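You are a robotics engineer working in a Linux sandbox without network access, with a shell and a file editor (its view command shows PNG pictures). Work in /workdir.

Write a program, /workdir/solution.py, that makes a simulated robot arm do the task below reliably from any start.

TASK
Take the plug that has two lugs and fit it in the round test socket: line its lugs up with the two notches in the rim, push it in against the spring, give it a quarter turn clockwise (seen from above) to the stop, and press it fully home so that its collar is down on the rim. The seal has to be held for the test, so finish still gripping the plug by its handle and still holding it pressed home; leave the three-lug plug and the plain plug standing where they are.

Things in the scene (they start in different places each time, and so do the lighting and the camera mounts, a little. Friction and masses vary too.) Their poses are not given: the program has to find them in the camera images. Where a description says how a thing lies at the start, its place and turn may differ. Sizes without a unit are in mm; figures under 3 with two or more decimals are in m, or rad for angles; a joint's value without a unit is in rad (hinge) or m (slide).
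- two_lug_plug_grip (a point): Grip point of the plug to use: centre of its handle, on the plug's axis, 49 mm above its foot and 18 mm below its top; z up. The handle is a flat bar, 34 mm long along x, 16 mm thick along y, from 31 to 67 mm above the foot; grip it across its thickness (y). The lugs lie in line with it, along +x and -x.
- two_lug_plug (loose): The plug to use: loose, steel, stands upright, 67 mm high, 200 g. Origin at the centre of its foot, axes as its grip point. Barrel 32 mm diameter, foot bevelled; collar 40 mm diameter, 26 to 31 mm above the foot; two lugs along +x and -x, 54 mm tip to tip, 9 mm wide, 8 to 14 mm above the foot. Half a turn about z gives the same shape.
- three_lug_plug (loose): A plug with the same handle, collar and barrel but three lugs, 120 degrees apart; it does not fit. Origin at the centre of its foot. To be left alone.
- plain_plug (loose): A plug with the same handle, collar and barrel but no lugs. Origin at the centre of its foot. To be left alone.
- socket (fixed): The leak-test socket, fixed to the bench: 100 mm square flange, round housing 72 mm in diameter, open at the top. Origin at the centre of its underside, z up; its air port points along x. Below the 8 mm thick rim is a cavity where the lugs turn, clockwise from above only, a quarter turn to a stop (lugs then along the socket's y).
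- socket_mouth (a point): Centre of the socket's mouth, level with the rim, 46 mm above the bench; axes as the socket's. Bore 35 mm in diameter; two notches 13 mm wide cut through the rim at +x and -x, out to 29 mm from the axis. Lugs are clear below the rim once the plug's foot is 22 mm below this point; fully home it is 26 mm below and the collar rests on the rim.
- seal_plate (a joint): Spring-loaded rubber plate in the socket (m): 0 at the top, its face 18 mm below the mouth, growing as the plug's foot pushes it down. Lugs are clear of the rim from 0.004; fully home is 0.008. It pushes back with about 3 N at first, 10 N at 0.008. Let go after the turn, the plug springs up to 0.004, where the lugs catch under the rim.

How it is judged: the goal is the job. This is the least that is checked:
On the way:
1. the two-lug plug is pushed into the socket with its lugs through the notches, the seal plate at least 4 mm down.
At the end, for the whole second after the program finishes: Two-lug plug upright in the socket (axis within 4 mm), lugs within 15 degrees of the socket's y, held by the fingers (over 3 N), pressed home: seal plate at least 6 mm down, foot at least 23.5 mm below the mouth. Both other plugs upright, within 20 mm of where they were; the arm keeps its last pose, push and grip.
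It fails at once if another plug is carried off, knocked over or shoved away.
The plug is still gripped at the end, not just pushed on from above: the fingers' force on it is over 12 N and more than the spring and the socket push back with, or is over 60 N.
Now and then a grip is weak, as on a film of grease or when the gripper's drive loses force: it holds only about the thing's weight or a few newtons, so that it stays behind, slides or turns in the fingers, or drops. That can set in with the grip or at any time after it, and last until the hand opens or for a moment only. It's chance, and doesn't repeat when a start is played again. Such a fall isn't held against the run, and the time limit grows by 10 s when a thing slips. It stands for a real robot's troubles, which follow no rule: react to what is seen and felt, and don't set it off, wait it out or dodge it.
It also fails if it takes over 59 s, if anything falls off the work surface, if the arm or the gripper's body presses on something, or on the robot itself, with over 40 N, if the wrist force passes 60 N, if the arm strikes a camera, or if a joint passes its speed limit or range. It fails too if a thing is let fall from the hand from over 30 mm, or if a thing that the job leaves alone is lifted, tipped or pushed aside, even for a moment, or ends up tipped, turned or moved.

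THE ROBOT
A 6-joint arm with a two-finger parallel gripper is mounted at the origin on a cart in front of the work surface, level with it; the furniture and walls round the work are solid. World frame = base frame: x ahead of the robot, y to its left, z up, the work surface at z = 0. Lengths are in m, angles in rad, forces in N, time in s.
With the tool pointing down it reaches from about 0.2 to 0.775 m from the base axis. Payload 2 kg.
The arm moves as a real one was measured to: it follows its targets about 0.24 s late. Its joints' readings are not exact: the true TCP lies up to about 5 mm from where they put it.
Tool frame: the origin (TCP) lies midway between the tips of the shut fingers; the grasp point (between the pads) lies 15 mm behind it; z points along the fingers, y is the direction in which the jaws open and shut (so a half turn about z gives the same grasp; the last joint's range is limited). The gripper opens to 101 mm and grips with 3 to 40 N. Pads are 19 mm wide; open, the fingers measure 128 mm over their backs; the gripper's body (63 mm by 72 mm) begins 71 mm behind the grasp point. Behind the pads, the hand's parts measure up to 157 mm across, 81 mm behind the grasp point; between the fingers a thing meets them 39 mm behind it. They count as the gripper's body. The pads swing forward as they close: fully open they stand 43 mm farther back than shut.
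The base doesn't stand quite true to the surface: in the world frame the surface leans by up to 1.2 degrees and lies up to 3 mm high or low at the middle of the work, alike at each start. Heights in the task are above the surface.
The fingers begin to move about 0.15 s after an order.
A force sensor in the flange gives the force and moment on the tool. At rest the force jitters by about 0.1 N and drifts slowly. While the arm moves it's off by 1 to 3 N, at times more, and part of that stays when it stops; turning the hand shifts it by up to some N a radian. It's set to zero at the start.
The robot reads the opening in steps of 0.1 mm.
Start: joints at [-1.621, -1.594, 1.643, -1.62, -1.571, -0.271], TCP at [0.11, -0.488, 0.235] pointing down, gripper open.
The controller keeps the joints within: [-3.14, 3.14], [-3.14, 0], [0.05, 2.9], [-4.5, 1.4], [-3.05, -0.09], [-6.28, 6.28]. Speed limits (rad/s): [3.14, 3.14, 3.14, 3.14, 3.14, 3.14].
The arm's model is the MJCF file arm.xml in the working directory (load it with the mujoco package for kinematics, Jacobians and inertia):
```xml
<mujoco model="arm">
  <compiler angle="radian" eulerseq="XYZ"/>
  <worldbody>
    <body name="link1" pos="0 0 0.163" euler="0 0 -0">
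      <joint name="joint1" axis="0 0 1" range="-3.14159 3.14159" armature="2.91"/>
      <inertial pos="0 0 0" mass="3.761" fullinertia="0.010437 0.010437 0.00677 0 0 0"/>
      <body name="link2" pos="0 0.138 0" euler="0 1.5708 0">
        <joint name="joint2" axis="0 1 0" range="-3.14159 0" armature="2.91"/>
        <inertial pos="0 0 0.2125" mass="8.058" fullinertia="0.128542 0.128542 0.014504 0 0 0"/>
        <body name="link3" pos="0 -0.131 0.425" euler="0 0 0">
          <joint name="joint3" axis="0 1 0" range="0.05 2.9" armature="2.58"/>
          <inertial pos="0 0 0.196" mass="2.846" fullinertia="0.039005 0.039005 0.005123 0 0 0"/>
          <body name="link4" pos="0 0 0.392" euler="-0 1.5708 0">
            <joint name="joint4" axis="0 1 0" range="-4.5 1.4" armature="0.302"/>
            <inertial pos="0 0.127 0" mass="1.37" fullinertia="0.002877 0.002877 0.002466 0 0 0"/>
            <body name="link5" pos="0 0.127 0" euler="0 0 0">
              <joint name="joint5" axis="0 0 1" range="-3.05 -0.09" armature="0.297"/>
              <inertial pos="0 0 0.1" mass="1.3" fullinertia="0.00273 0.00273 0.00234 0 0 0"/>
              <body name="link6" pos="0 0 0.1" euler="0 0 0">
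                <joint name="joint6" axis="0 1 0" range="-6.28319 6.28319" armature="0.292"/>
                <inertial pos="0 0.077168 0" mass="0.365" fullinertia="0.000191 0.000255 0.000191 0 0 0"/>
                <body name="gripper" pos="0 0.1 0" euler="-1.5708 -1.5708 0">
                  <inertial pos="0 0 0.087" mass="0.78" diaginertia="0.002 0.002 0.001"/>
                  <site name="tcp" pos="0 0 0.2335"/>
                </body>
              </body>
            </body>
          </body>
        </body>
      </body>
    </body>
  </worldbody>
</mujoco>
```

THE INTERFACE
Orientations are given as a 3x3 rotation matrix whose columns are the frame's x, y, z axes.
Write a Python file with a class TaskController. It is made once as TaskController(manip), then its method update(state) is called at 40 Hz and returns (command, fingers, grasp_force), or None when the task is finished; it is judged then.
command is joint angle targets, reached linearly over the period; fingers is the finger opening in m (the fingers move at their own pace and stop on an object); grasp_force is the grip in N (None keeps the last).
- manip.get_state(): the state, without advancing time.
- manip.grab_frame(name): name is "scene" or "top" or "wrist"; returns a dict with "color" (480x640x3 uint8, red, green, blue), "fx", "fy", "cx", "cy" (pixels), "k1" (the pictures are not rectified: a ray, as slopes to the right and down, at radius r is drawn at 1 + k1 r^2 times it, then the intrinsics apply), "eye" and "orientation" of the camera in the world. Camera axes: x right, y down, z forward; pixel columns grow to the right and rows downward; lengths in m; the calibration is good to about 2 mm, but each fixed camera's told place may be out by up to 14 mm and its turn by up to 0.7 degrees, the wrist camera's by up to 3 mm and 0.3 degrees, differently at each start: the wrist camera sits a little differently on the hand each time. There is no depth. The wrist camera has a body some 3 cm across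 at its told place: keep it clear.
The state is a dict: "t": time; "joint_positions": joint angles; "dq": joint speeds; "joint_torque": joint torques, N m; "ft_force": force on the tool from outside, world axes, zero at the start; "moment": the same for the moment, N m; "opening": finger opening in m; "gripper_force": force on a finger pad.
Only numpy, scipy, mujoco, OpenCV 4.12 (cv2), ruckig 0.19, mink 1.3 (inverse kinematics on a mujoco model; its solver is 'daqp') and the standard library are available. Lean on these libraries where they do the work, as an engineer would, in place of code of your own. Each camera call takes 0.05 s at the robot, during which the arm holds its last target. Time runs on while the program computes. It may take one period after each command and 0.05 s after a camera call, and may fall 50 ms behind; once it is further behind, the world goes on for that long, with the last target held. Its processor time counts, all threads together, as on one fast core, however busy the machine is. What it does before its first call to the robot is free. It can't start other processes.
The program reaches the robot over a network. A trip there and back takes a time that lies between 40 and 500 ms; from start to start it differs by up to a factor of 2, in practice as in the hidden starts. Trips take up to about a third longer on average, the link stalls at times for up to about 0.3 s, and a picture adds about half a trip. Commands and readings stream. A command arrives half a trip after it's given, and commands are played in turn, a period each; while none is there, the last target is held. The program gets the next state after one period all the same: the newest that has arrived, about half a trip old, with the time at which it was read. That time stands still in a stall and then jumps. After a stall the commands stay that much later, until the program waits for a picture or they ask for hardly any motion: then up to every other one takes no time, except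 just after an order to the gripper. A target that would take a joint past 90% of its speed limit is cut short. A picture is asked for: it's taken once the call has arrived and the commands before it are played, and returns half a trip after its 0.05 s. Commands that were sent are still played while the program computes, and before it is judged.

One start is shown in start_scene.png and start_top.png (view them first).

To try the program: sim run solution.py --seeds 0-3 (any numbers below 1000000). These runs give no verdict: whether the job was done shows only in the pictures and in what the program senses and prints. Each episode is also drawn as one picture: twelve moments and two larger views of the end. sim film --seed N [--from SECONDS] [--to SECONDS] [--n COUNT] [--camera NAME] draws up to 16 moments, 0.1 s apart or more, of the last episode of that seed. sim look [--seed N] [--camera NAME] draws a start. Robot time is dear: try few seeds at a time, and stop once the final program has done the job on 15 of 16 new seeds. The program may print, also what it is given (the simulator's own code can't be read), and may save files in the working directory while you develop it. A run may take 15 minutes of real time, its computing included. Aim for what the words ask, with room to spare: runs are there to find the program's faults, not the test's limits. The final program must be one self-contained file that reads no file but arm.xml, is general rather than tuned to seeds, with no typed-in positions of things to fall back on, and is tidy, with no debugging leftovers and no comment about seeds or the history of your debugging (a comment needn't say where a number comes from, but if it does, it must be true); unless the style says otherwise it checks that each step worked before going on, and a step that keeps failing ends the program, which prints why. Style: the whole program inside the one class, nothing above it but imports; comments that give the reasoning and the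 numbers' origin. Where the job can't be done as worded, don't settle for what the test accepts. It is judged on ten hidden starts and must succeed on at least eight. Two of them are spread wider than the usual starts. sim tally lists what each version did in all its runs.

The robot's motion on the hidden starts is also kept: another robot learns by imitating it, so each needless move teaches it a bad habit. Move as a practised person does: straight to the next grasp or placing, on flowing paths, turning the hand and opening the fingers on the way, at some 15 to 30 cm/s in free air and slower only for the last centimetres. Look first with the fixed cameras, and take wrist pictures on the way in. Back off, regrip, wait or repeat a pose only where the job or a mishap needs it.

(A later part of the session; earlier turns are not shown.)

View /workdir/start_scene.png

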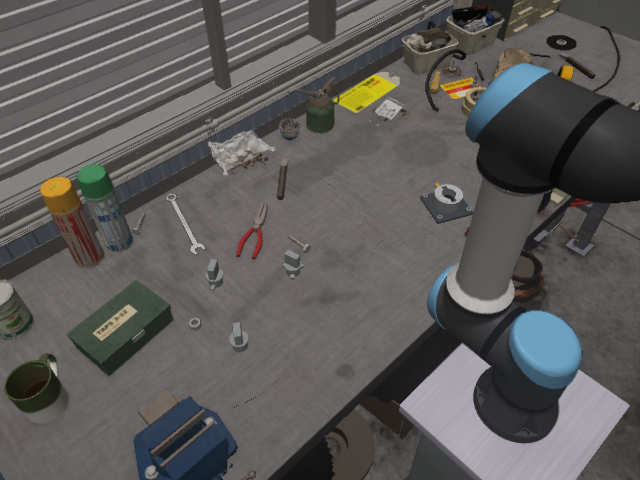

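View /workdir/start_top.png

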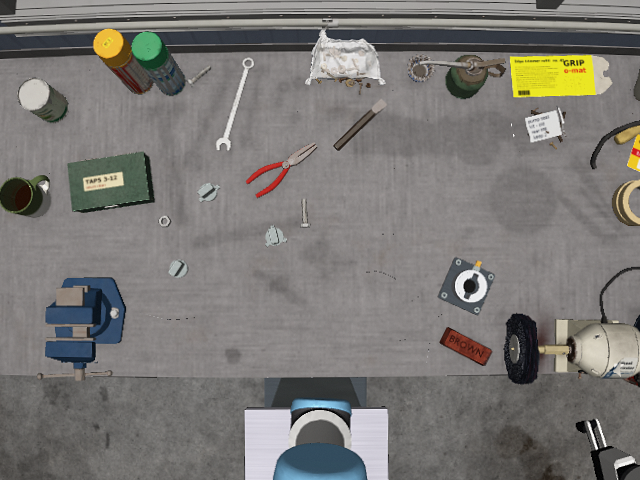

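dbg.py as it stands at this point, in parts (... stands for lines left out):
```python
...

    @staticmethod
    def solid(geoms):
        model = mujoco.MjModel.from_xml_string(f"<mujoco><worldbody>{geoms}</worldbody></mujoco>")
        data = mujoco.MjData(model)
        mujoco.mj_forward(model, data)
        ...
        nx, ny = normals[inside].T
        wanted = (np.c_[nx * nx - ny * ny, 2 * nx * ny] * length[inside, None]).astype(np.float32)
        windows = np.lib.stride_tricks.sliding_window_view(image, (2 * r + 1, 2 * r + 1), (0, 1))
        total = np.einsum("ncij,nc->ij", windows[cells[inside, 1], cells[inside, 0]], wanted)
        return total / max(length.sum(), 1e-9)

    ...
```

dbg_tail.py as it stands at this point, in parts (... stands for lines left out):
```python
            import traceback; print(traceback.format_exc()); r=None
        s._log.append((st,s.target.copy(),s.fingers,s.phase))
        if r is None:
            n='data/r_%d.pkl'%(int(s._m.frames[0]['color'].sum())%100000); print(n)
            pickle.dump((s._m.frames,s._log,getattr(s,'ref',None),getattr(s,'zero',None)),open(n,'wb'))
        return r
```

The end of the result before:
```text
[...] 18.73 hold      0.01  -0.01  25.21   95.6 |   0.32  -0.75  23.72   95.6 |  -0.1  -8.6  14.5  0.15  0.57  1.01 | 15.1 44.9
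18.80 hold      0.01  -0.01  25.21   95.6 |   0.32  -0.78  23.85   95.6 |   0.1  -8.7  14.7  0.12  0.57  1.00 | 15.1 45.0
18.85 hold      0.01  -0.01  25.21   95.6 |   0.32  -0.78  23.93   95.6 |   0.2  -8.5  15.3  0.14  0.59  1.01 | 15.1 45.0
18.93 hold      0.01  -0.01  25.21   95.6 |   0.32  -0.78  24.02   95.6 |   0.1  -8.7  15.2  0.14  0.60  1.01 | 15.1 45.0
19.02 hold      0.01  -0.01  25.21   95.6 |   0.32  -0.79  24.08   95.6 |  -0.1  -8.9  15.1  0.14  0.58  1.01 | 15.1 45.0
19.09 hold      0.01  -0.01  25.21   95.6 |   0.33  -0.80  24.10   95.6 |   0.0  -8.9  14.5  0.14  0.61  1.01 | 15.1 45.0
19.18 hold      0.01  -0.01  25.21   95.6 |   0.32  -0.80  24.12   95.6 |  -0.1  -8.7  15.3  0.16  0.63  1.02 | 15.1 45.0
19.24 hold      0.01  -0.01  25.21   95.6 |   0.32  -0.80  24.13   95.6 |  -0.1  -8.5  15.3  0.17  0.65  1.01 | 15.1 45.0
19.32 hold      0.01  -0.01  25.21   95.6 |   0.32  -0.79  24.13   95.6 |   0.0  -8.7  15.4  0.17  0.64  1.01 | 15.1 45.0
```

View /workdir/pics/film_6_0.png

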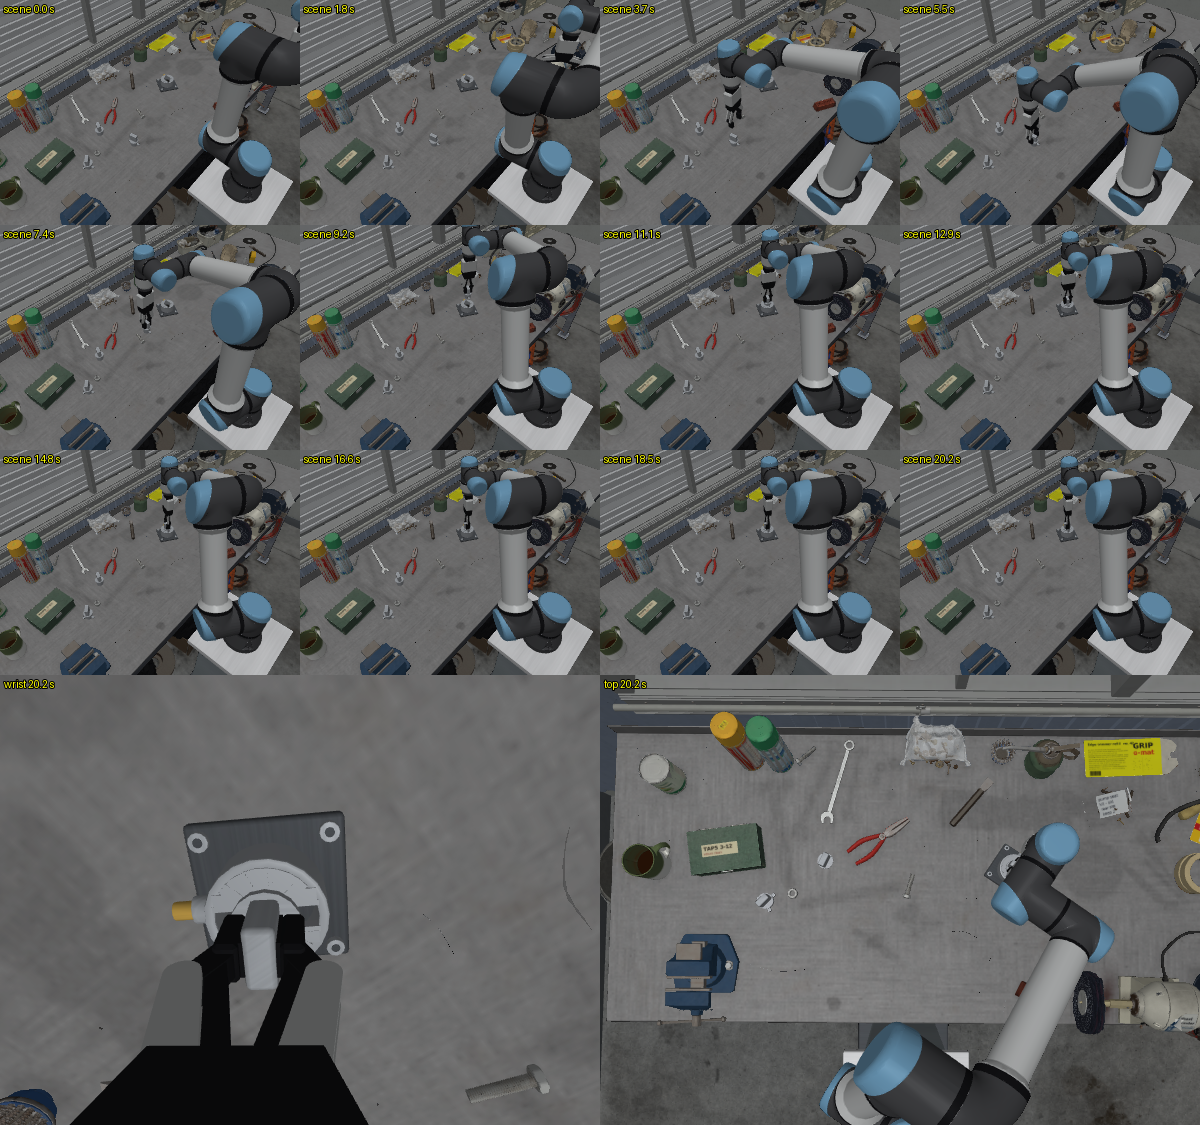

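```bash
cd /workdir; cat > solution.py <<'E'
import itertools
from collections import deque, namedtuple

import cv2
import mink
import mujoco
import numpy as np
import ruckig
from numpy.linalg import inv, norm
from scipy.spatial.transform import Rotation


class TaskController:
    """Fits the two-lug plug in the test socket, locks it and holds it pressed home.

    The top camera finds things to some 30 mm. The bore leaves 1.5 mm a side, so the
    wrist camera measures twice on the way in: above the plug, and above the socket with
    the held plug in the same picture, where the errors of arm and camera cancel. The
    steel can have the bench's colour, so things are found by their edges. Depth, the
    stop and the final press go by feel. The job is a generator that yields once a period.

    Poses are 4x4 matrices. Units are m, s, N and rad unless a comment says otherwise.
    """

    class Failed(Exception):
        """The job cannot go on."""

    class Dropped(Exception):
        """The plug has left the fingers."""

    class Slipped(Exception):
        """The plug is between the fingers, but they no longer hold it firmly."""

    # edges: rows of point and tangent; solid: what hides edges from the camera;
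    # limbs: rows of radius and height on round sides, whose outline depends on the view.
    Shape = namedtuple("Shape", "edges solid limbs", defaults=[()])

    PERIOD = 1 / 40
    TRIES = 4
    DOWN = np.diag([1.0, -1, -1, 1])  # turns a z-up frame into a tool frame pointing down

    # From the task's description.
    COLLAR = 0.031  # top of the collar above the foot
    PLUG_HEIGHT = 0.067
    RIM = 0.046
    PLATE_DEPTH = 0.018

    # The fingertips end just above the collar: the pads lie wholly on the handle, and
    # the spring can push the plug only a little way up between them.
    GRIP_HEIGHT = 0.032
    GRIP_FORCE = 40.0
    FIRM = 20.0  # a sound grip reads about 35 N
    LOOK_OPENING = 0.045  # the fingertips frame the plug in the wrist picture
    NEAR_OPENING = 0.032  # 8 mm each side of the handle, and slim beside other plugs
    HANDLE = 0.016
    LOOK_HEIGHT = 0.12  # the whole plug shows above the fingertips
    CARRY_HEIGHT = 0.14  # the foot passes 40 mm over the other plugs

    TURN_DEPTH = 0.025  # less the arm's give, midway between lugs clear (22) and home (26 mm)
    TURN_PUSH = 7.3  # the spring gives 6.5 N where the lugs come clear
    HOME_PUSH = 18.0  # well over the spring's 10 N, well under the grip

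    def __init__(self, manip):
        cv2.setNumThreads(1)
        self.manip = manip
        model = mujoco.MjModel.from_xml_path("arm.xml")
        self.ordered, self.measured = mink.Configuration(model), mink.Configuration(model)
        self.tcp_task = mink.FrameTask("tcp", "site", position_cost=1.0, orientation_cost=1.0)
        self.limits = [mink.ConfigurationLimit(model)]
        self.build_shapes()
        self.recent = deque(maxlen=5)
        self.fingers = 0.101
        self.steps = self.job()

    def update(self, state):
        self.state = state
        self.recent.append(state)
        try:
            next(self.steps)
        except StopIteration:
            return None
        except self.Failed as reason:
            print(f"Giving up: {reason}.")
            return None
        return self.ordered.q, self.fingers, self.GRIP_FORCE

    # ------------------------------------------------------------------ the job

    def job(self):
        self.ordered.update(np.array(self.state["joint_positions"]))
        self.start = self.target = self.tool()
        self.overview = self.manip.grab_frame("top")
        self.socket, plugs = self.survey(self.overview)
        # Taken at rest, this tells how the camera is said to sit on the hand, so that
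        # later pictures tell where the hand was at their own instant.
        frame = self.manip.grab_frame("wrist")
        self.told_mount, self.mount = inv(self.start) @ self.camera(frame), None

        plug = yield from self.approach(plugs)
        for _ in range(self.TRIES):
            try:
                yield from self.pick(plug)
                yield from self.holding(self.insert())
                yield from self.lock_and_press()
                return
            except self.Dropped:
                print("The plug is not in the fingers: looking for it.")
            plug = yield from self.recover()
        raise self.Failed("the plug keeps leaving the fingers")

    def approach(self, plugs):
        """Go above the likeliest plug and return its pose, once its lugs are confirmed."""
        for rough in plugs:
            # Of the two equal grasps, the one with the camera on the side away from the arm.
            goal = self.above(self.nearest(rough, np.eye(4)), self.LOOK_HEIGHT)
            for _ in self.travel(goal):
                if norm(self.between(self.target, goal)[:3]) < 0.3:
                    self.fingers = self.LOOK_OPENING
                yield
            frame, tool = yield from self.look()
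            plug = self.find_standing(frame, tool, self.turned(rough, range(-18, 19, 6)), 56)
            if plug is not None:
                # The top camera is out by much the same all over the bench.
                error = self.pose(plug[:3, 3] - rough[:3, 3])
                self.socket = error @ self.socket
                self.others = [(error @ other)[:3, 3] for other in plugs if other is not rough]
                self.bench = plug[2, 3]
                return plug
            print("That is not the two-lug plug: trying the next.")
        raise self.Failed("no plug with two lugs was found")

    def pick(self, plug):
        self.fingers = self.NEAR_OPENING
        goal = self.above(self.nearest(plug, self.target), self.GRIP_HEIGHT)
        yield from self.travel(goal, over=plug[2, 3] + self.PLUG_HEIGHT, landing=0.1)
        yield from self.settle(0.006)  # the arm covers the rest before the fingers start
        yield from self.grasp()

    def grasp(self):
        """Shut the fingers; a grip that stays weak is let go and taken afresh."""
        opening = self.fingers
        for _ in range(self.TRIES):
            self.fingers = 0.0
            firm = self.until(lambda: self.felt("gripper_force") > self.FIRM, 1.5)
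            yield from self.holding(firm)
            if self.felt("gripper_force") > self.FIRM:
                return
            print("The grip is weak: gripping again.")
            yield from self.release(opening)
        raise self.Failed("the gripper gives no firm grip")

    def release(self, opening):
        self.fingers = opening
        if not (yield from self.until(lambda: self.state["opening"] > opening - 0.002, 3)):
            raise self.Failed("the fingers do not open")

    def holding(self, steps, firmly=False):
        """Run the steps while watching the grip."""
        for _ in steps:
            if self.state["opening"] < self.HANDLE - 0.005:
                raise self.Dropped
            # A handle that turns between the pads wedges them apart.
            if firmly and (self.felt("gripper_force") < self.FIRM
                           or self.felt("opening") > self.HANDLE + 0.002):
                raise self.Slipped("the grip has gone slack")
            yield

    def insert(self):
        """Carry the plug to the socket and pass its lugs through the notches."""
        self.socket = self.nearest(self.socket, self.target)
        for _ in range(self.TRIES):
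            yield from self.travel(self.above(self.socket, self.CARRY_HEIGHT),
                                   lift=self.bench + self.PLUG_HEIGHT + self.GRIP_HEIGHT)
            if not self.measure_fit(*(yield from self.look())):
                print("The plug and the socket are not both seen clearly: looking again.")
                continue
            # The force sensor's offset wanders, so its zero is taken on the way down.
            free = deque([self.felt("ft_force")[2]], maxlen=30)
            for _ in self.descend():
                if self.progress()[0] < self.PLATE_DEPTH - 0.004:
                    free.append(self.state["ft_force"][2])
                    self.zero = np.median(free)
                    if free[-1] - self.zero > 7.0:  # too early to be the spring
                        break
                yield
            else:
                self.depth, self.angle = self.TURN_DEPTH, 0.0
                yield from self.until(lambda: self.progress()[0] > self.depth - 0.002, 1)
                return
            print("The plug met the rim: backing off to measure again.")
            self.aim(self.pose((0, 0, 0.003)) @ self.tool())
        raise self.Failed("the plug does not go into the socket")

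    def descend(self):
        yield from self.travel(self.seated(-0.004), over=self.seated(-0.010)[2, 3], landing=0.1)
        # The arm gives 1 mm to 10 N and takes 0.3 s to react: slow enough to stay under 60 N.
        yield from self.move(self.seated(self.TURN_DEPTH), 0.015)

    def lock_and_press(self):
        for _ in range(self.TRIES):
            try:
                for step in (self.compress, self.turn, self.press):
                    yield from self.holding(step(), firmly=True)
                print(f"Home: turned {self.progress()[1]:.0f} degrees, pressing with "
                      f"{self.push():.0f} N, gripping with {self.felt('gripper_force'):.0f} N.")
                return
            except self.Slipped as reason:
                print(f"Gripping again, as {reason}.")
            # The socket keeps the plug while the hand is open. Barely turned, it springs
            # back up the notches; otherwise its lugs catch under the rim, 22 mm deep.
            angle = min(self.progress()[1], 88.0)
            self.depth, self.angle = (self.PLATE_DEPTH, 0.0) if angle < 12 else (0.022, angle)
            self.fingers, self.target = self.NEAR_OPENING, self.seated(*self.progress(self.target))
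            yield from self.move(self.seated(self.depth, self.angle), 0.2)
            yield from self.release(self.NEAR_OPENING)
            yield from self.settle(0.002)
            yield from self.grasp()
        raise self.Failed("the plug cannot be turned and pressed home")

    def compress(self):
        """Go on down until the spring's force shows that the lugs are below the rim."""
        while self.push() < self.TURN_PUSH:
            yield from self.advance(0.004)

    def turn(self):
        """Turn clockwise, briskly to 88 degrees and then gently until the stop is felt."""
        brisk = self.angle + self.profile(88.0 - self.angle, 70.0, 140.0)
        gentle = np.arange(0, 12, 6.0 * self.PERIOD)
        moments = deque([self.felt("moment")[2]], maxlen=20)  # its offset shifts with the turn
        for self.angle in self.blend((0, brisk), (max(len(brisk) - 12, 0), gentle)):
            self.aim(self.seated(self.depth, self.angle))
            yield
            moments.append(self.state["moment"][2])
            resistance, angle = moments[-1] - np.median(moments), self.progress()[1]
            if angle > 85 and resistance > 0.15:
                # Wrist and pads are wound up by about a degree by now. Left so, friction
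                # on the stop would take the press and pass for the collar landing.
                self.angle = angle - 1.3
                return
            if resistance > 0.5:
                raise self.Slipped("the turn is blocked short of the stop")
            if self.push() < 4.0:
                raise self.Slipped("the spring has pushed the plug up")
        raise self.Slipped("no stop was felt")

    def press(self):
        """Press until the rim steadily carries what the spring cannot account for."""
        steady = 0
        for _ in range(round(8 / self.PERIOD)):
            lack = self.HOME_PUSH - self.push()
            # 0.2 mm/s per N settles without ringing against 10 N/mm, felt 0.35 s late.
            yield from self.advance(0.0002 * lack)
            steady = steady + 1 if abs(lack) < 3 else 0
            if steady * self.PERIOD > 0.4:
                if self.progress()[0] < 0.023:
                    raise self.Slipped("the plug sticks short of home")
                return
        raise self.Slipped("the press does not hold")

    def advance(self, speed):
        self.depth += speed * self.PERIOD
        if self.depth > 0.033:  # home, with the arm's give and the fingertips on the collar
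            self.grip = self.pose((0, 0, self.GRIP_HEIGHT)) @ self.DOWN
            raise self.Slipped("the plug slides in the fingers")
        self.aim(self.seated(self.depth, self.angle))
        yield

    def seated(self, depth, angle=0.0):
        """Tool pose with the foot this far below the mouth, turned clockwise by degrees."""
        turn = (0, 0, -np.radians(angle))
        return self.socket @ self.pose((0, 0, self.RIM - depth), turn) @ self.grip

    def progress(self, tool=None):
        """The inverse of seated(), by default for where the arm is now."""
        plug = inv(self.socket) @ (self.tool() if tool is None else tool) @ inv(self.grip)
        return self.RIM - plug[2, 3], -np.degrees(np.arctan2(plug[1, 0], plug[0, 0]))

    def felt(self, key):
        return np.median([state[key] for state in self.recent], axis=0)

    def push(self):
        return self.felt("ft_force")[2] - self.zero

    # ------------------------------------------------------------------ after a drop

    def recover(self):
        """Find the plug, stand it up if it lies, and return its pose."""
        place = self.tool()[:2, 3]
        for _ in range(2 * self.TRIES):
            self.fingers = self.LOOK_OPENING
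            heading = np.arctan2(self.target[1, 0], self.target[0, 0])
            spot = self.pose((*place, self.bench), (0, 0, heading))
            yield from self.travel(self.above(spot, self.CARRY_HEIGHT), lift=self.bench + 0.09)
            yield from self.settle(0.002)
            frame, tool = yield from self.look()
            # It may stand on the bench, or have fallen into the socket's mouth.
            guesses = self.turned(spot, range(-90, 90, 12))
            if norm(place - self.socket[:2, 3]) < 0.06:
                in_mouth = self.socket @ self.pose((0, 0, self.RIM - self.PLATE_DEPTH + 0.004))
                guesses += self.turned(in_mouth, range(-84, 90, 12))
            plug = self.find_standing(frame, tool, guesses, 70, self.others)
            if plug is not None:
                return plug
            plug = self.find_lying(frame, tool, spot)
            if plug is None:
                place = yield from self.find_from_above()
                continue
            try:
                yield from self.stand_up(plug)
            except self.Dropped:
                print("The plug slipped while being stood up.")
            place = (plug @ (0, 0, self.COLLAR, 1))[:2]
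        raise self.Failed("the dropped plug cannot be found and stood up")

    def find_from_above(self):
        """Clear the top camera's view and return where the bench has changed most."""
        yield from self.travel(self.start)
        yield from self.settle(0.005)
        frame = self.manip.grab_frame("top")
        # Only new edges count, so that the plug's old place does not.
        now, before = (norm(self.edge_field(f, 1, 0.7, 6.0)[0], axis=2)
                       for f in (frame, self.overview))
        new = cv2.blur(np.maximum(now - cv2.dilate(before, np.ones((3, 3))), 0), (25, 25))
        places = self.peaks(frame, new, 0.02, 1)
        if not places:
            raise self.Failed("the dropped plug is nowhere within reach")
        return places[0][:2, 3]

    def stand_up(self, plug):
        """Take a lying plug by its collar, where it balances, and set it on its foot.

        The hand shares the quarter turn: it leans towards the handle to grip and the
        other way to set down. With no room for that, it only turns the plug on the bench.
        """
        collar, axis = (plug @ (0, 0, self.COLLAR, 1))[:3], plug[:3, 2]
        heading, lean = np.arctan2(axis[1], axis[0]), np.arccos(axis[2]) / 2

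        def hand(turn, tilt, z):
            # The camera is on the foot's side; the collar is 13 mm behind the TCP.
            return (self.pose((*collar[:2], z), (0, 0, heading + np.pi + turn))
                    @ self.pose(turn=(0, -tilt, 0)) @ self.DOWN @ self.pose((0, 0, 0.013)))

        def roomiest(tilt, z):
            turns = np.radians(np.arange(-165, 166, 15))
            return max(turns, key=lambda a: min(self.room(hand(a, tilt, z)), 0.04) - 0.003 * abs(a))

        if self.room(hand(0, lean, collar[2])) > 0.01:
            z = self.bench + self.COLLAR + 0.002
            take, put = hand(0, lean, collar[2]), hand(roomiest(-lean, z), -lean, z)
        else:
            z = collar[2] + 0.002
            take, put = hand(0, 0, collar[2]), hand(roomiest(lean, z), 0, z)
        if min(self.room(take), self.room(put)) < 0:
            raise self.Failed("the dropped plug lies where the hand has no room")

        self.fingers = opening = 0.06  # 10 mm each side of the collar
        yield from self.travel(take, over=self.bench + 0.1, landing=0.08)
        yield from self.settle(0.003)
        yield from self.grasp()
        high = self.bench + 0.09
        yield from self.holding(self.travel(put, high + 0.02, high, high, landing=0.08))
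        yield from self.settle(0.002)
        yield from self.release(opening)

    def room(self, tool):
        """Least gap from the hand to the other plugs, the socket and the ends of its reach."""
        # Spheres round the fingers, their links, the gripper's body and the camera.
        spheres = np.array([(0, side * y, z, r) for side in (1, -1) for y, z, r in (
            (0.036, -0.022, 0.014), (0.04, -0.055, 0.02), (0.04, -0.096, 0.03),
            (0, -0.12, 0.048), (0, -0.19, 0.048))] + [(*self.mount[:3, 3], 0.026)])
        centres = spheres[:, :3] @ tool[:3, :3].T + tool[:3, 3]
        wrist = norm((tool @ (0, 0, -0.3335, 1))[:2])
        gaps = [wrist - 0.28, 0.76 - wrist]
        for base, radius, height in [(self.socket[:3, 3], 0.036, self.RIM),
                                     *((other, 0.022, self.PLUG_HEIGHT) for other in self.others)]:
            beside = np.maximum(norm(centres[:, :2] - base[:2], axis=1) - radius, 0)
            over = np.maximum(centres[:, 2] - base[2] - height, 0)
            gaps.append(np.min(np.hypot(beside, over) - spheres[:, 3]))
        return min(gaps)

    # ------------------------------------------------------------------ motion

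    @staticmethod
    def pose(position=(0, 0, 0), turn=(0, 0, 0)):
        """Pose from a position and a rotation vector."""
        T = np.eye(4)
        T[:3, :3], T[:3, 3] = cv2.Rodrigues(np.array(turn, float))[0], position
        return T

    @staticmethod
    def between(A, B):
        """Shift and rotation vector, in world axes, that lead from A to B."""
        turn = Rotation.from_matrix(B[:3, :3] @ A[:3, :3].T).as_rotvec()
        return np.r_[B[:3, 3] - A[:3, 3], turn]

    def turned(self, T, degrees):
        return [T @ self.pose(turn=(0, 0, np.radians(a))) for a in degrees]

    def nearest(self, T, other):
        """T or its half turn, whichever has its x nearer the other's."""
        return T if T[:3, 0] @ other[:3, 0] >= 0 else self.turned(T, [180])[0]

    def above(self, T, height):
        return T @ self.pose((0, 0, height)) @ self.DOWN

    def tool(self):
        self.measured.update(np.array(self.state["joint_positions"]))
        return self.measured.get_transform_frame_to_world("tcp", "site").as_matrix()

    def aim(self, T):
        """Set the joint targets for a tool pose near the last one."""
        self.target = T
        self.tcp_task.set_target(mink.SE3.from_matrix(T))
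        for _ in range(2):
            speed = mink.solve_ik(self.ordered, [self.tcp_task], 1.0, "daqp", limits=self.limits)
            self.ordered.integrate_inplace(speed, 1.0)
        if norm(self.tcp_task.compute_error(self.ordered)) > 0.005:
            raise self.Failed("the way leads out of the arm's reach")

    def profile(self, length, speed, acceleration):
        """Distance covered after each period of a smooth move from rest to rest."""
        ask, path = ruckig.InputParameter(1), ruckig.Trajectory(1)
        ask.target_position, ask.max_velocity = [length], [speed]
        ask.max_acceleration, ask.max_jerk = [acceleration], [7 * acceleration]
        ruckig.Ruckig(1).calculate(ask, path)
        periods = range(1, int(path.duration / self.PERIOD) + 2)
        return np.array([path.at_time(i * self.PERIOD)[0][0] for i in periods])

    def leg(self, step, speed):
        """Profile for a shift and turn; a radian counts as 0.2 m."""
        length = max(norm(step[:3]), 0.2 * norm(step[3:]), 1e-6)
        return np.outer(self.profile(length, speed, 0.9) / length, step)

    @staticmethod
    def blend(*legs):
        """Sum of (first period, profile) legs; where they overlap, the corner is rounded."""
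        periods = np.arange(max(first + len(leg) for first, leg in legs))
        return sum(np.insert(leg, 0, 0, axis=0)[np.clip(periods - first + 1, 0, len(leg))]
                   for first, leg in legs)

    def follow(self, steps):
        origin = self.target
        for step in steps:
            T = self.pose(turn=step[3:]) @ origin
            T[:3, 3] = origin[:3, 3] + step[:3]
            self.aim(T)
            yield

    def move(self, goal, speed):
        yield from self.follow(self.leg(self.between(self.target, goal), speed))

    def travel(self, goal, cruise=0.0, lift=0.0, over=0.0, landing=0.15):
        """Rise, cross and come down in one flowing move.

        The crossing starts once the TCP is up at `lift` and ends before it is down at `over`.
        """
        here, step = self.target[:3, 3], self.between(self.target, goal) * (1, 1, 0, 1, 1, 1)
        cruise = max(cruise, here[2], goal[2, 3])
        # The last joint turns against the heading; go the long way round if it would run out.
        if abs(self.ordered.q[5] - step[5]) > 5.0 and self.ordered.q[5] * step[5] < -2.0:
            step[3:] *= 1 - 2 * np.pi / norm(step[3:])
        up = self.leg(np.r_[0, 0, cruise - here[2], 0, 0, 0], 0.25)
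        down = self.leg(np.r_[0, 0, goal[2, 3] - cruise, 0, 0, 0], landing)
        across = self.leg(step, 0.3)
        # Within 0.3 m of the base the arm folds tightly and swings fast: bow outwards.
        closest = min(here[:2] + across[:, :2], key=norm)
        share = norm(across, axis=1, keepdims=True) / max(norm(step), 1e-9)
        across[:, :2] += 4 * share * (1 - share) * closest * max(0.3 / norm(closest) - 1, 0)
        first = np.sum(here[2] + up[:, 2] < lift)
        last = max(first + len(across) - np.sum(cruise + down[:, 2] >= over), first)
        yield from self.follow(self.blend((0, up), (first, across), (last, down)))

    def until(self, condition, patience):
        for _ in range(round(patience / self.PERIOD)):
            if condition():
                return True
            yield
        return False

    def settle(self, tolerance):
        """Wait for the lagging arm to come this near its target; a radian counts as 0.1 m."""
        def arrived():
            return norm(self.between(self.tool(), self.target) * np.repeat((1, 0.1), 3)) < tolerance
        yield from self.until(arrived, 1.5)

    # ------------------------------------------------------------------ finding things

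    def survey(self, frame):
        """Rough poses from above: the socket, and the plugs, likeliest to have two lugs first."""
        coarse, fine = self.edge_field(frame, 1, 0.5, 3.0), self.edge_field(frame, 2, 0.6, 2.0)
        rims = self.find_rings(frame, coarse, 0.036, self.RIM, 3)
        guesses = [T for rim in rims for T in self.turned(rim, range(-90, 90, 6))]
        _, socket = self.search(frame, coarse, self.socket_shape, guesses, 2)
        # Only the notches tell a quarter turn apart, so that is tried again in fine.
        guesses = self.turned(socket, [a + b for a in (0, 90) for b in range(-4, 5, 2)])
        score, socket = self.search(frame, fine, self.socket_shape, guesses, 1.5)
        if score < 0.5:  # the socket scores about 0.9, clutter 0.3
            raise self.Failed("the socket is not in the top picture")

        colours = cv2.blur(frame["color"], (11, 11))
        bench, plugs = np.median(colours[::8, ::8]), []
        for T in self.find_rings(frame, coarse, 0.020, self.COLLAR, 40):
            u, v = self.project(frame, T[None, :3, 3] + (0, 0, self.COLLAR))[0].round().astype(int)
            if colours[v, u].min() > 0.75 * max(bench, colours[v, u].max()):  # light and grey
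                guesses = self.turned(T, range(-90, 90, 10))
                plugs.append(self.search(frame, fine, self.body_shape, guesses, 4))
        plugs.sort(key=lambda found: -found[0])
        plugs = [self.search(frame, fine, self.body_shape, self.turned(T, range(-6, 7, 3)), 1)
                 for _, T in plugs[:5]]
        if len(plugs) < 3:
            raise self.Failed("the three plugs are not in the top picture")
        # A lug is only 4 pixels wide here; it helps that there is one plug of each kind.
        votes = [self.lug_votes(frame, fine, T) + 100 * score for score, T in plugs]
        best = max(itertools.permutations(range(len(plugs)), 3),
                   key=lambda order: sum(votes[i][kind] for kind, i in enumerate(order)))
        rest = sorted(best[1:], key=lambda i: max(votes[i]) - votes[i][0])
        return socket, [plugs[i][1] for i in (best[0], *rest)]

    def find_rings(self, frame, field, radius, z, count):
        """Places in the top picture with the best circles of this radius at this height."""
        r = radius * frame["fx"] / (frame["eye"][2] - z)
        y, x = np.mgrid[-int(r) - 2:int(r) + 3, -int(r) - 2:int(r) + 3]
        ring, angle = np.exp(-(np.hypot(x, y) - r) ** 2), 2 * np.arctan2(y, x)
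        scores = sum(cv2.filter2D(part, -1, ring * wave(angle))
                     for part, wave in zip(cv2.split(field[0]), (np.cos, np.sin)))
        return self.peaks(frame, scores, z, count)

    def peaks(self, frame, scores, z, count):
        """The best-scoring places on the bench that the arm can reach, as poses."""
        rows, columns = np.nonzero((scores == cv2.dilate(scores, np.ones((21, 21)))) & (scores > 0))
        points = (self.back_project(frame, (columns[i], rows[i]), z)
                  for i in np.argsort(-scores[rows, columns]))
        places = (self.pose((x, y, 0)) for x, y, _ in points if x > 0.2 and np.hypot(x, y) < 0.82)
        return list(itertools.islice(places, count))

    def look(self):
        """A wrist picture with its camera pose put right, and the tool pose it was taken at."""
        yield from self.settle(0.008)
        frame = self.manip.grab_frame("wrist")
        tool = self.camera(frame) @ inv(self.told_mount)
        if self.mount is None:
            # The camera may sit 3 mm from its told place. A plug gripped that far off the
            # tool's axis would bind in the turn; the fingertips show the true mount.
            local = self.seen_from(frame, self.told_mount)
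            field = self.edge_field(frame, 0.5, 0.7, 15.0)
            _, T = self.search(local, field, self.fingertip_shape, [np.eye(4)], 14)
            T, share = self.refine(local, self.fingertip_shape, T, [0.002] * 6)
            if share < 0.6:
                raise self.Failed("the wrist camera does not show the fingertips")
            self.mount = inv(T) @ self.told_mount
        return self.seen_from(frame, tool @ self.mount), tool

    def find_standing(self, frame, tool, guesses, reach, avoid=()):
        """Pose of the upright two-lug plug in a wrist picture, or None."""
        hand = [(self.open_hand, tool)]
        field = self.edge_field(frame, 0.5, 0.7, 3.0, avoid)
        _, plug = self.search(frame, field, self.body_shape, guesses, reach)
        plug, share = self.refine(frame, self.plug_shape, plug, [0.02] * 3 + [0.002, 0.002, 0.2], hand)
        votes = self.lug_votes(frame, self.edge_field(frame, 1, 0.7, 2.0), plug, hand)
        return plug if share > 0.65 and votes.argmax() == 0 else None

    def find_lying(self, frame, tool, spot):
        """Pose of the toppled plug in a wrist picture, or None."""
        # It rests on its collar and on either a lug (rolled 37 degrees) or the end of
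        # its flat handle (dipped 18 degrees); both angles follow from its sizes.
        rests = [self.pose((0, 0, 0.02), (0, np.radians(90 + dip), 0))
                 @ self.pose((0, 0, -self.COLLAR), (0, 0, np.radians(90 + roll)))
                 for dip, roll in ((0, 37), (0, -37), (18, 0))]
        field, fits = self.edge_field(frame, 0.5, 0.9, 3.0, self.others), []
        for rest in rests:
            guesses = [T @ rest for T in self.turned(spot, range(0, 360, 10))]
            _, plug = self.search(frame, field, self.lying_shape, guesses, 70)
            fits.append(self.refine(frame, self.lying_shape, plug, [0.005] * 3 + [0.2] * 3,
                                    [(self.open_hand, tool)]))
        plug, share = max(fits, key=lambda fit: fit[1])
        return plug if share > 0.6 else None

    def measure_fit(self, frame, tool):
        """Measure the grip and the socket in one picture; False if either is unclear."""
        field, screens = self.edge_field(frame, 0.5, 0.7, 3.0), [(self.shut_hand, tool)]
        gripped = tool @ self.DOWN @ self.pose((0, 0, -self.GRIP_HEIGHT))
        # Flat pads let the plug slide and swing only in their own plane.
        guesses = [tool @ self.DOWN @ self.pose(turn=(0, swing, 0)) @ self.pose((0, 0, -height))
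                   for height in self.GRIP_HEIGHT + np.arange(0, 0.03, 0.003)
                   for swing in (0, -0.1, 0.1)]
        held = max(guesses, key=lambda T: self.agreement(
            field, self.outline(frame, self.plug_shape, T, screens), 2).max())
        doubt = [0.002, 0.001, 0.003, 0.003, 0.03, 0.005]
        held, plug_share = self.refine(frame, self.plug_shape, held, doubt, screens)
        if norm(self.between(held, gripped)[:3]) < 0.003:
            # It has not slid, and its height was seen better before the fingers covered it.
            doubt = [0.002, 0.001, 0.00002, 0.003, 0.003, 0.005]
            held, plug_share = self.refine(frame, self.plug_shape, gripped, doubt, screens)

        screens.append((self.plug_shape.solid, held))
        guesses = self.turned(self.socket, (-3, 0, 3))
        _, socket = self.search(frame, field, self.socket_shape, guesses, 40, screens)
        doubt = [0.02] * 3 + [0.01, 0.01, 0.2]
        socket, socket_share = self.refine(frame, self.socket_shape, socket, doubt, screens)
        if plug_share < 0.5 or socket_share < 0.7:
            return False
        self.socket, self.grip = socket, inv(held) @ tool
        return True

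    def lug_votes(self, frame, field, T, screens=()):
        """Evidence that a plug has two lugs, three, or none; hidden lugs count for nothing."""
        seen = []
        for lug in self.lug_shapes:
            outline = self.outline(frame, lug, T, screens)
            seen.append((self.agreement(field, outline, 1 / field[1]).max() - 0.45) * len(outline[0]))
        return np.array([seen[0] + seen[3], max(sum(seen[0::2]), sum(seen[1::2])), 0.0])

    # ------------------------------------------------------------------ edge models

    def build_shapes(self):
        """Edge models, written in mm.

        Sizes are the task's, moved to where the rounded edges show in wrist pictures.
        The flange's height, its screws and the fingertips were measured in such pictures.
        """
        body, socket = [self.arc(19.8, 31)], [self.arc(35.45, 44.8)]
        socket += [self.arc(17.45, 46, span=span) for span in ((40, 140), (220, 320))]
        underside = [self.arc(19.8, 26), self.arc(16, 2.5), self.arc(16, 26)]
        for a, b in itertools.product((1, -1), repeat=2):
            body += [self.line((0, 7.65 * b, 65), (14 * a, 7.65 * b, 65)),
                     self.line((16.6 * a, 0, 65), (16.6 * a, 5.5 * b, 65)),
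                     self.line((0, 8 * b, 34.5), (14 * a, 8 * b, 34.5)),
                     self.line((17 * a, 0, 34.5), (17 * a, 5.5 * b, 34.5)),
                     self.line((16 * a, 7.2 * b, 36), (16 * a, 7.2 * b, 63))]
            underside += [self.line((16 * a, 4.4 * b, z), (27 * a, 4.4 * b, z), (27 * a, 0, z))
                          for z in (8, 14)]
            underside += [self.line((27 * a, 4.4 * b, 8), (27 * a, 4.4 * b, 14)),
                          self.line((16.4 * a, 7.4 * b, 34), (16.4 * a, 7.4 * b, 64)),
                          self.line((0, 7.3 * b, 66.3), (14 * a, 7.3 * b, 66.3)),
                          self.line((16.3 * a, 0, 66.3), (16.3 * a, 5 * b, 66.3))]
            socket += [self.line((17 * a, 6.45 * b, 46), (28 * a, 6.45 * b, 46)),
                       self.arc(6.2, 16, (40 * a, 40 * b)),
                       self.line((49.7 * a, 10 * b, 9), (49.7 * a, 45 * b, 9)),
                       self.line((0, 49.7 * b, 9), (33 * a, 49.7 * b, 9))]
        lug = self.line((17, 4.3, 14), (26.8, 4.3, 14), (26.8, -4.3, 14), (17, -4.3, 14))
        lugs = [(lug.reshape(-1, 3) @ T[:3, :3].T).reshape(-1, 6)
                for T in self.turned(np.eye(4), range(0, 360, 60))]

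        # Solids are a little undersize, so as not to hide their own edges.
        plug = self.solid(("cylinder", (15.8, 12, 0), (0, 0, 14.5)),
                          ("cylinder", (19.7, 2.4, 0), (0, 0, 28.5)),
                          ("box", (15.9, 7.1, 16.8), (0, 0, 48)))
        self.body_shape = self.Shape(np.vstack(body), plug)
        self.lug_shapes = [self.Shape(edges, plug) for edges in lugs]
        self.plug_shape = self.Shape(np.vstack([*body, lugs[0], lugs[3]]), plug)
        limbs = [(0.016 if z < 0.026 else 0.02, z) for z in np.arange(0.004, 0.031, 0.0015)]
        self.lying_shape = self.Shape(np.vstack([body[0], *underside]), plug, limbs)
        housing = self.solid(("cylinder", (35.3, 22, 0), (0, 0, 22)))
        self.socket_shape = self.Shape(np.vstack(socket), housing)

        # In the tool frame. Opened for a look, the tips stand 6.3 mm back; on the handle, 1 mm.
        y, z, tips = 500 * self.LOOK_OPENING, -6.3, []
        for b in (1, -1):
            tips += [self.line((9, b * y, z), (-8, b * y, z)),
                     self.line((9.8, b * (y + 4.5), z), (9.8, b * (y + 10.5), z)),
                     self.line((9.5, b * (y + 13.15), z - 4), (9.5, b * (y + 13.15), z - 22))]
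        self.fingertip_shape = self.Shape(np.vstack(tips), self.solid())
        self.open_hand, self.shut_hand = (
            self.solid(*[("box", (11, 7.5, 30), (0, b * (y + 6.8), z - 29)) for b in (1, -1)],
                       *[("box", (12, 20, 30), (0, b * (y + 19), z - 60)) for b in (1, -1)])
            for y, z in ((y, z), (500 * self.HANDLE, -1)))

    @staticmethod
    def line(*corners):
        """Edge samples, 1.5 mm apart, along corners given in mm."""
        rows = []
        for a, b in itertools.pairwise(np.array(corners, float)):
            n = max(round(norm(b - a) / 1.5), 1)
            rows += [np.r_[(a + (b - a) * (i + 0.5) / n) / 1000, (b - a) / norm(b - a)]
                     for i in range(n)]
        return np.array(rows)

    @staticmethod
    def arc(radius, z, centre=(0, 0), span=(0, 360)):
        """Edge samples, 1.5 mm apart, on a level arc given in mm and degrees."""
        n = round(np.radians(span[1] - span[0]) * radius / 1.5)
        a = np.radians(span[0] + (span[1] - span[0]) * (np.arange(n) + 0.5) / n)
        points = radius * np.c_[np.cos(a), np.sin(a), 0 * a] + (*centre, z)
        return np.c_[points / 1000, -np.sin(a), np.cos(a), 0 * a]

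    @staticmethod
    def solid(*parts):
        """A model to cast rays at, from (type, half sizes, centre) parts in mm."""
        geoms = "".join('<geom type="{}" size="{} {} {}" pos="{} {} {}"/>'.format(
            kind, *np.r_[size, centre] / 1000) for kind, size, centre in parts)
        model = mujoco.MjModel.from_xml_string(f"<mujoco><worldbody>{geoms}</worldbody></mujoco>")
        data = mujoco.MjData(model)
        mujoco.mj_forward(model, data)
        return model, data

    # ------------------------------------------------------------------ fitting edge models

    def camera(self, frame):
        T = self.pose(frame["eye"])
        T[:3, :3] = frame["orientation"]
        return T

    @staticmethod
    def seen_from(frame, T):
        return dict(frame, eye=T[:3, 3], orientation=T[:3, :3])

    @staticmethod
    def project(frame, points):
        local = (points - frame["eye"]) @ frame["orientation"]
        slope = local[:, :2] / local[:, 2:]
        slope = slope * (1 + frame["k1"] * (slope ** 2).sum(1, keepdims=True))
        return slope * (frame["fx"], frame["fy"]) + (frame["cx"], frame["cy"])

    @staticmethod
    def back_project(frame, pixel, z):
        """The point at height z that is drawn at this pixel."""
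        K = np.array([[frame["fx"], 0, frame["cx"]], [0, frame["fy"], frame["cy"]], [0, 0, 1]])
        slope = cv2.undistortPoints(np.array([[pixel]], float), K, np.r_[frame["k1"], 0, 0, 0])
        ray = frame["orientation"] @ np.r_[slope.ravel(), 1]
        return frame["eye"] + ray * (z - frame["eye"][2]) / ray[2]

    @staticmethod
    def in_sight(eye, points, solid, T):
        """Which points the solid at pose T does not hide."""
        rays = (points - eye) @ T[:3, :3]
        distance, hit = norm(rays, axis=1), np.zeros(len(rays))
        mujoco.mj_multiRay(*solid, pnt=(eye - T[:3, 3]) @ T[:3, :3],
                           vec=(rays / distance[:, None]).ravel(), geomgroup=None, flg_static=1,
                           bodyexclude=-1, geomid=np.zeros(len(rays), np.int32), dist=hit,
                           normal=None, nray=len(rays), cutoff=10.0)
        return (hit < 0) | (hit > distance)

    def outline(self, frame, shape, T, screens=()):
        """A shape's visible edge samples: points, pixels, normals and lengths in the picture."""
        edges = shape.edges
        if shape.limbs:
            x, y, _ = (frame["eye"] - T[:3, 3]) @ T[:3, :3]
            side = np.array([-y, x]) / np.hypot(x, y)
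            edges = np.vstack([edges, [(*(b * r * side), z, 0, 0, 1)
                                       for r, z in shape.limbs for b in (1, -1)]])
        points = edges[:, :3] @ T[:3, :3].T + T[:3, 3]
        seen = np.all([self.in_sight(frame["eye"], points, *screen)
                       for screen in [(shape.solid, T), *screens]], axis=0)
        points = points[seen]
        pixels = self.project(frame, points)
        along = self.project(frame, points + 0.0015 * edges[seen, 3:] @ T[:3, :3].T) - pixels
        lengths = norm(along, axis=1) + 1e-9
        return points, pixels, np.c_[-along[:, 1], along[:, 0]] / lengths[:, None], lengths

    def edge_field(self, frame, zoom, blur, floor, avoid=()):
        """Edge directions as (cos, sin) of twice their angle, and the zoom they are held at.

        Doubling makes light-to-dark and dark-to-light alike. All edges steeper than
        `floor` grey levels a pixel count the same. Plugs standing at `avoid` are blanked.
        """
        image = cv2.resize(frame["color"], None, fx=zoom, fy=zoom,
                           interpolation=cv2.INTER_LINEAR if zoom > 1 else cv2.INTER_AREA)
        image = cv2.GaussianBlur(image.astype(np.float32), (0, 0), blur)
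        gx, gy = (cv2.Scharr(image, -1, *order, scale=1 / 32) for order in ((1, 0), (0, 1)))
        xx, yy, xy = (cv2.transform(g, np.full((1, 3), 1 / 3)) for g in (gx * gx, gy * gy, gx * gy))
        strength = xx + yy + floor ** 2
        field = cv2.merge([(xx - yy) / strength, 2 * xy / strength])
        for foot in avoid:
            pixels = zoom * self.project(frame, self.body_shape.edges[:, :3] + foot)
            cv2.fillConvexPoly(field, cv2.convexHull(pixels.clip(-1e4, 1e4).astype(np.int32)), 0)
        return field, zoom

    @staticmethod
    def agreement(field, outline, reach):
        """How well an outline lies on edges (at best 1), for all shifts up to `reach` pixels."""
        (image, zoom), (_, pixels, normals, lengths) = field, outline
        r = round(reach * zoom)
        cells = np.round((pixels + 0.5) * zoom - 0.5).astype(int) - r
        inside = np.all((cells >= 0) & (cells + 2 * r < image.shape[1::-1]), axis=1)
        nx, ny = normals[inside].T
        wanted = (np.c_[nx * nx - ny * ny, 2 * nx * ny] * lengths[inside, None]).astype(np.float32)
        windows = np.lib.stride_tricks.sliding_window_view(image, (2 * r + 1, 2 * r + 1), (0, 1))
        total = np.einsum("ncij,nc->ij", windows[cells[inside, 1], cells[inside, 0]], wanted)
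        return total / max(lengths.sum(), 1e-9)

    def search(self, frame, field, shape, guesses, reach, screens=()):
        """Score and pose of the best guess, each slid level by up to `reach` pixels."""
        scores = np.array([self.agreement(field, self.outline(frame, shape, T, screens), reach)
                           for T in guesses])
        best, row, column = np.unravel_index(scores.argmax(), scores.shape)
        T, shift = guesses[best], (np.array([column, row]) - scores.shape[1] // 2) / field[1]
        middle = T[:3, :3] @ shape.edges[:, :3].mean(0) + T[:3, 3]
        moved = self.back_project(frame, self.project(frame, middle[None])[0] + shift, middle[2])
        return scores.max(), self.pose(moved - middle) @ T

    @staticmethod
    def edge_offsets(frame, pixels, normals, reach):
        """Distance along each normal to the nearest clear edge, and a weight for it."""
        steps = np.arange(-reach - 0.75, reach + 0.76, 0.25)
        across = pixels[:, None] + steps[:, None] * normals[:, None]
        along = normals[:, None, ::-1] * (1, -1)
        colour = np.mean([cv2.remap(frame["color"], (across + k * along).astype(np.float32), None,
                                    cv2.INTER_CUBIC) for k in (-1, 0, 1)], axis=0)
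        slope = np.sqrt(((colour[:, 4:] - colour[:, :-4]) ** 2).mean(2))
        before, here, after, steps = slope[:, :-2], slope[:, 1:-1], slope[:, 2:], steps[3:-3]
        merit = (here >= before) * (here > after) * here / (here + 15) * np.exp(-(steps / reach) ** 2)
        pick = np.arange(len(pixels)), merit.argmax(1)
        bend = np.maximum(2 * here[pick] - before[pick] - after[pick], 1e-6)
        offsets = steps[pick[1]] + 0.25 * np.clip((after[pick] - before[pick]) / (2 * bend), -1, 1)
        return offsets, (merit[pick] > 0) * here[pick] ** 2 / (here[pick] ** 2 + 8 ** 2)

    def refine(self, frame, shape, T, doubt, screens=()):
        """Fit a pose to the picture's edges; also gives the share of the outline found on them.

        `doubt` is how far T may be out along and about its own axes. The search narrows
        round by round, and samples that caught some other edge are weighted down.
        """
        moved, prior = np.zeros(6), np.array(doubt) ** -2.0
        for reach in (4, 3, 2, 2, 1.5, 1.5):
            points, pixels, normals, lengths = self.outline(frame, shape, T, screens)
            if len(points) < 20:
                return T, 0.0
            offsets, weights = self.edge_offsets(frame, pixels, normals, reach)
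            axes = T[:3, :3].T
            J = np.transpose([((self.project(frame, points + 1e-5 * m) - pixels) * normals).sum(1)
                              for m in [*axes, *np.cross(axes[:, None], points - T[:3, 3])]]) / 1e-5
            trust, step = weights * np.minimum(lengths / 2, 1) / 0.4 ** 2, np.zeros(6)
            for _ in range(4):
                w = trust / (1 + ((offsets - J @ step) / (0.25 * reach)) ** 2)
                step = np.linalg.solve((J.T * w) @ J + np.diag(prior),
                                       (J.T * w) @ offsets - prior * moved)
            moved += step
            T = T @ self.pose(step[:3], step[3:])
        return T, np.mean((np.abs(offsets) < 1) & (weights > 0.2))
E
cat > dbg_tail.py <<'E'


import pickle
_Base = TaskController
FAULT=None
def _f(x): return np.r_[x[:3,3]*1000,np.degrees(Rotation.from_matrix(x[:3,:3]).as_euler('zxy'))].round(1).tolist()
class _M:
    def __init__(s,m,o): s.m=m; s.o=o; s.frames=[]
    def grab_frame(s,n):
        f=s.m.grab_frame(n); s.frames.append(dict(f,name=n,st=s.o.state)); return f
class TaskController(_Base):
    phase=''
    def __init__(s,m):
        s._m=_M(m,s); s._log=[]; s._fits=[]; s._k=None; _Base.__init__(s,s._m)
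    def refine(s,frame,shape,*a):
        T,q=_Base.refine(s,frame,shape,*a); n=[k for k,v in vars(s).items() if v is shape][0]
        s._fits.append((len(s._m.frames)-1,s.camera(frame),n,T))
        X=inv(a[2][0][1]@s.DOWN)@T if n=='plug_shape' and s.fingers==0 else T
        print('  %.1f'%s.state['t'],n,_f(X),'%.2f'%q); return T,q
    def lug_votes(s,frame,field,T,screens=()):
        v=_Base.lug_votes(s,frame,field,T,screens)
        if screens: print('  votes',v.round(1))
        return v
    def update(s,st):
        if FAULT and FAULT[0]=='weak':
            if s._k is None and s.phase==FAULT[1]: s._k=0
            if s._k is not None and s._k>=0:
                s._k+=1
                if s._k>FAULT[2]:
                    st=dict(st,gripper_force=min(st['gripper_force'],3.0))
                    if s.fingers>0: s._k=-1
        try: r=_Base.update(s,st)
        except Exception:
            import traceback; print(traceback.format_exc()); r=None
        if r and FAULT and FAULT[0]=='weak' and s._k is not None and s._k>FAULT[2]: r=(r[0],r[1],3.0)
        if r and FAULT and FAULT[0]=='drop':
            if s._k is None and s.phase==FAULT[1]: s._k=0
            if s._k is not None:
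                s._k+=1
                if FAULT[2]<s._k<FAULT[2]+14: r=(r[0],0.019,r[2])
        s._log.append((st,s.target.copy(),s.fingers,s.phase))
        if r is None:
            ph=[(l[3],l[0]['t']) for i,l in enumerate(s._log) if i==0 or l[3]!=s._log[i-1][3]]
            print(' '.join('%s@%.1f'%p for p in ph))
            if hasattr(s,'zero'):
                def dep(l): s.state=l[0]; return s.progress()[0]*1e3
                fz=lambda l:l[0]['ft_force'][2]-s.zero
                c=[dep(l) for l in s._log if l[3]=='descend' and fz(l)>2.2 and dep(l)>0]; tf=[fz(l) for l in s._log if l[3]=='turn']
                if c and tf: print('contact at %.1f end depth %.1f cmd %.1f; turn push %.1f..%.1f; end Mz rel %.2f'%(c[0],dep(s._log[-1]),s.depth*1e3,min(tf),max(tf),st['moment'][2]-[l[0]['moment'][2] for l in s._log if l[3]=='turn'][-15]))
            n='data/r_%d.pkl'%(int(s._m.frames[0]['color'].sum())%100000); print(n)
            pickle.dump((s._m.frames,s._log,(s.socket,s.grip) if hasattr(s,'grip') else None,np.r_[0,0,getattr(s,'zero',0),0,0,0]),open(n,'wb'))
            pickle.dump(s._fits,open(n+'.fits','wb'))
        return r
def _wrap(n):
    def g(s,*a):
        s.phase=n; return (yield from getattr(_Base,n)(s,*a))
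    setattr(TaskController,n,g)
for _n in 'approach pick grasp insert descend compress turn press recover find_from_above stand_up release'.split(): _wrap(_n)
E
cat > go.sh <<'E'
cat solution.py dbg_tail.py > dbg.py
[ -n "$2" ] && sed -i "s/^FAULT=None/FAULT=$2/" dbg.py
sim run dbg.py --seeds $1
E
sh go.sh 2-5
```

```text
seed 2: ran (18.43 s, 0.39 s of it while the program computed)
  peaks (forces smoothed over 0.04 s; joint_speed as a share of its limit): {'wrist_N': 20.04, 'joint_speed': 0.38}
  printed:
      4.5 fingertip_shape [-2.4, 0.9, 0.8, -0.0, 0.1, 0.0] 1.00
      4.5 plug_shape [544.7, 234.0, 3.6, -28.1, 0.1, -0.2] 0.95
      votes [ 6.8 -4.7  0. ]
      9.4 plug_shape [0.9, -0.2, -31.0, -0.1, -0.2, 0.0] 0.96
      9.4 plug_shape [0.5, -0.2, -32.0, -0.0, -0.3, -0.1] 0.96
      9.4 socket_shape [568.0, -163.1, 4.4, -28.5, -0.6, -0.1] 1.00
    Home: turned 91 degrees, pressing with 20 N, gripping with 38 N.
    approach@0.0 pick@4.5 grasp@6.3 insert@6.8 descend@9.4 turn@12.8 press@15.6
    contact at 17.1 end depth 25.1 cmd 26.4; turn push 8.4..11.0; end Mz rel -0.02
    data/r_98252.pkl
seed 3: ran (22.07 s, 0.43 s of it while the program computed)
  peaks (forces smoothed over 0.04 s; joint_speed as a share of its limit): {'wrist_N': 24.5, 'joint_speed': 0.39}
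  printed:
      4.5 fingertip_shape [0.1, 0.4, -0.4, -0.1, 0.1, 0.0] 1.00
      4.5 plug_shape [656.3, 207.3, 3.2, 65.4, -0.2, -0.1] 0.97
      votes [ 7.7 -2.3  0. ]
      9.4 plug_shape [0.9, -0.1, -29.6, -0.1, -0.1, 0.9] 0.88
      9.4 plug_shape [0.4, 0.1, -32.0, -0.1, -0.2, 0.2] 0.87
      9.4 socket_shape [379.4, -186.7, 2.6, 5.2, -0.4, -0.3] 0.98
    Home: turned 91 degrees, pressing with 21 N, gripping with 40 N.
    approach@0.0 pick@4.5 grasp@6.0 insert@6.5 descend@9.4 compress@12.7 turn@12.8 press@15.7
    contact at 19.1 end depth 27.1 cmd 28.0; turn push 6.9..9.4; end Mz rel -0.08
    data/r_63466.pkl
seed 4: ran (18.52 s, 0.41 s of it while the program computed)
  peaks (forces smoothed over 0.04 s; joint_speed as a share of its limit): {'wrist_N': 18.97, 'joint_speed': 0.38}
  printed:
      4.5 fingertip_shape [0.1, 0.4, 3.0, -0.1, 0.1, 0.0] 1.00
      4.5 plug_shape [485.2, 294.5, 2.2, -30.1, -0.2, -0.0] 0.93
      votes [ 7.5 -4.6  0. ]
      9.2 plug_shape [0.9, 0.0, -30.9, -0.0, 0.0, 0.1] 0.86
      9.2 plug_shape [0.6, 0.1, -32.0, -0.0, -0.1, -0.0] 0.87
      9.2 socket_shape [586.1, -151.7, 5.2, -29.1, -0.6, -0.5] 0.98
    Home: turned 91 degrees, pressing with 20 N, gripping with 39 N.
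    approach@0.0 pick@4.5 grasp@6.0 insert@6.5 descend@9.2 compress@12.4 turn@12.4 press@15.2
    contact at 18.2 end depth 26.3 cmd 27.6; turn push 7.4..9.5; end Mz rel -0.01
    data/r_71744.pkl
seed 5: ran (19.23 s, 0.38 s of it while the program computed)
  peaks (forces smoothed over 0.04 s; joint_speed as a share of its limit): {'wrist_N': 19.02, 'joint_speed': 0.39}
  printed:
      4.3 fingertip_shape [1.8, 1.2, 2.7, -0.0, 0.1, 0.0] 1.00
      4.3 plug_shape [495.1, 236.1, 2.9, 46.3, -0.2, -0.1] 0.96
      votes [ 8.1 -4.1  0. ]
      9.4 plug_shape [0.8, -0.2, -29.9, -0.2, -0.1, 0.9] 0.87
      9.4 plug_shape [0.4, -0.1, -32.0, -0.1, -0.3, 0.2] 0.81
      9.4 socket_shape [614.2, -260.9, 6.9, -15.3, -0.7, -0.6] 0.99
    Home: turned 92 degrees, pressing with 19 N, gripping with 38 N.
    approach@0.0 pick@4.3 grasp@5.9 insert@6.4 descend@9.4 compress@12.8 turn@12.8 press@15.7
    contact at 18.5 end depth 26.4 cmd 27.9; turn push 7.4..9.5; end Mz rel -0.05
    data/r_4084.pkl
seed 2 drawn, picture: /workdir/pics/film_10_2.png
seed 3 drawn, picture: /workdir/pics/film_10_3.png
seed 4 drawn, picture: /workdir/pics/film_10_4.png
seed 5 drawn, picture: /workdir/pics/film_10_5.png
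4 run
```

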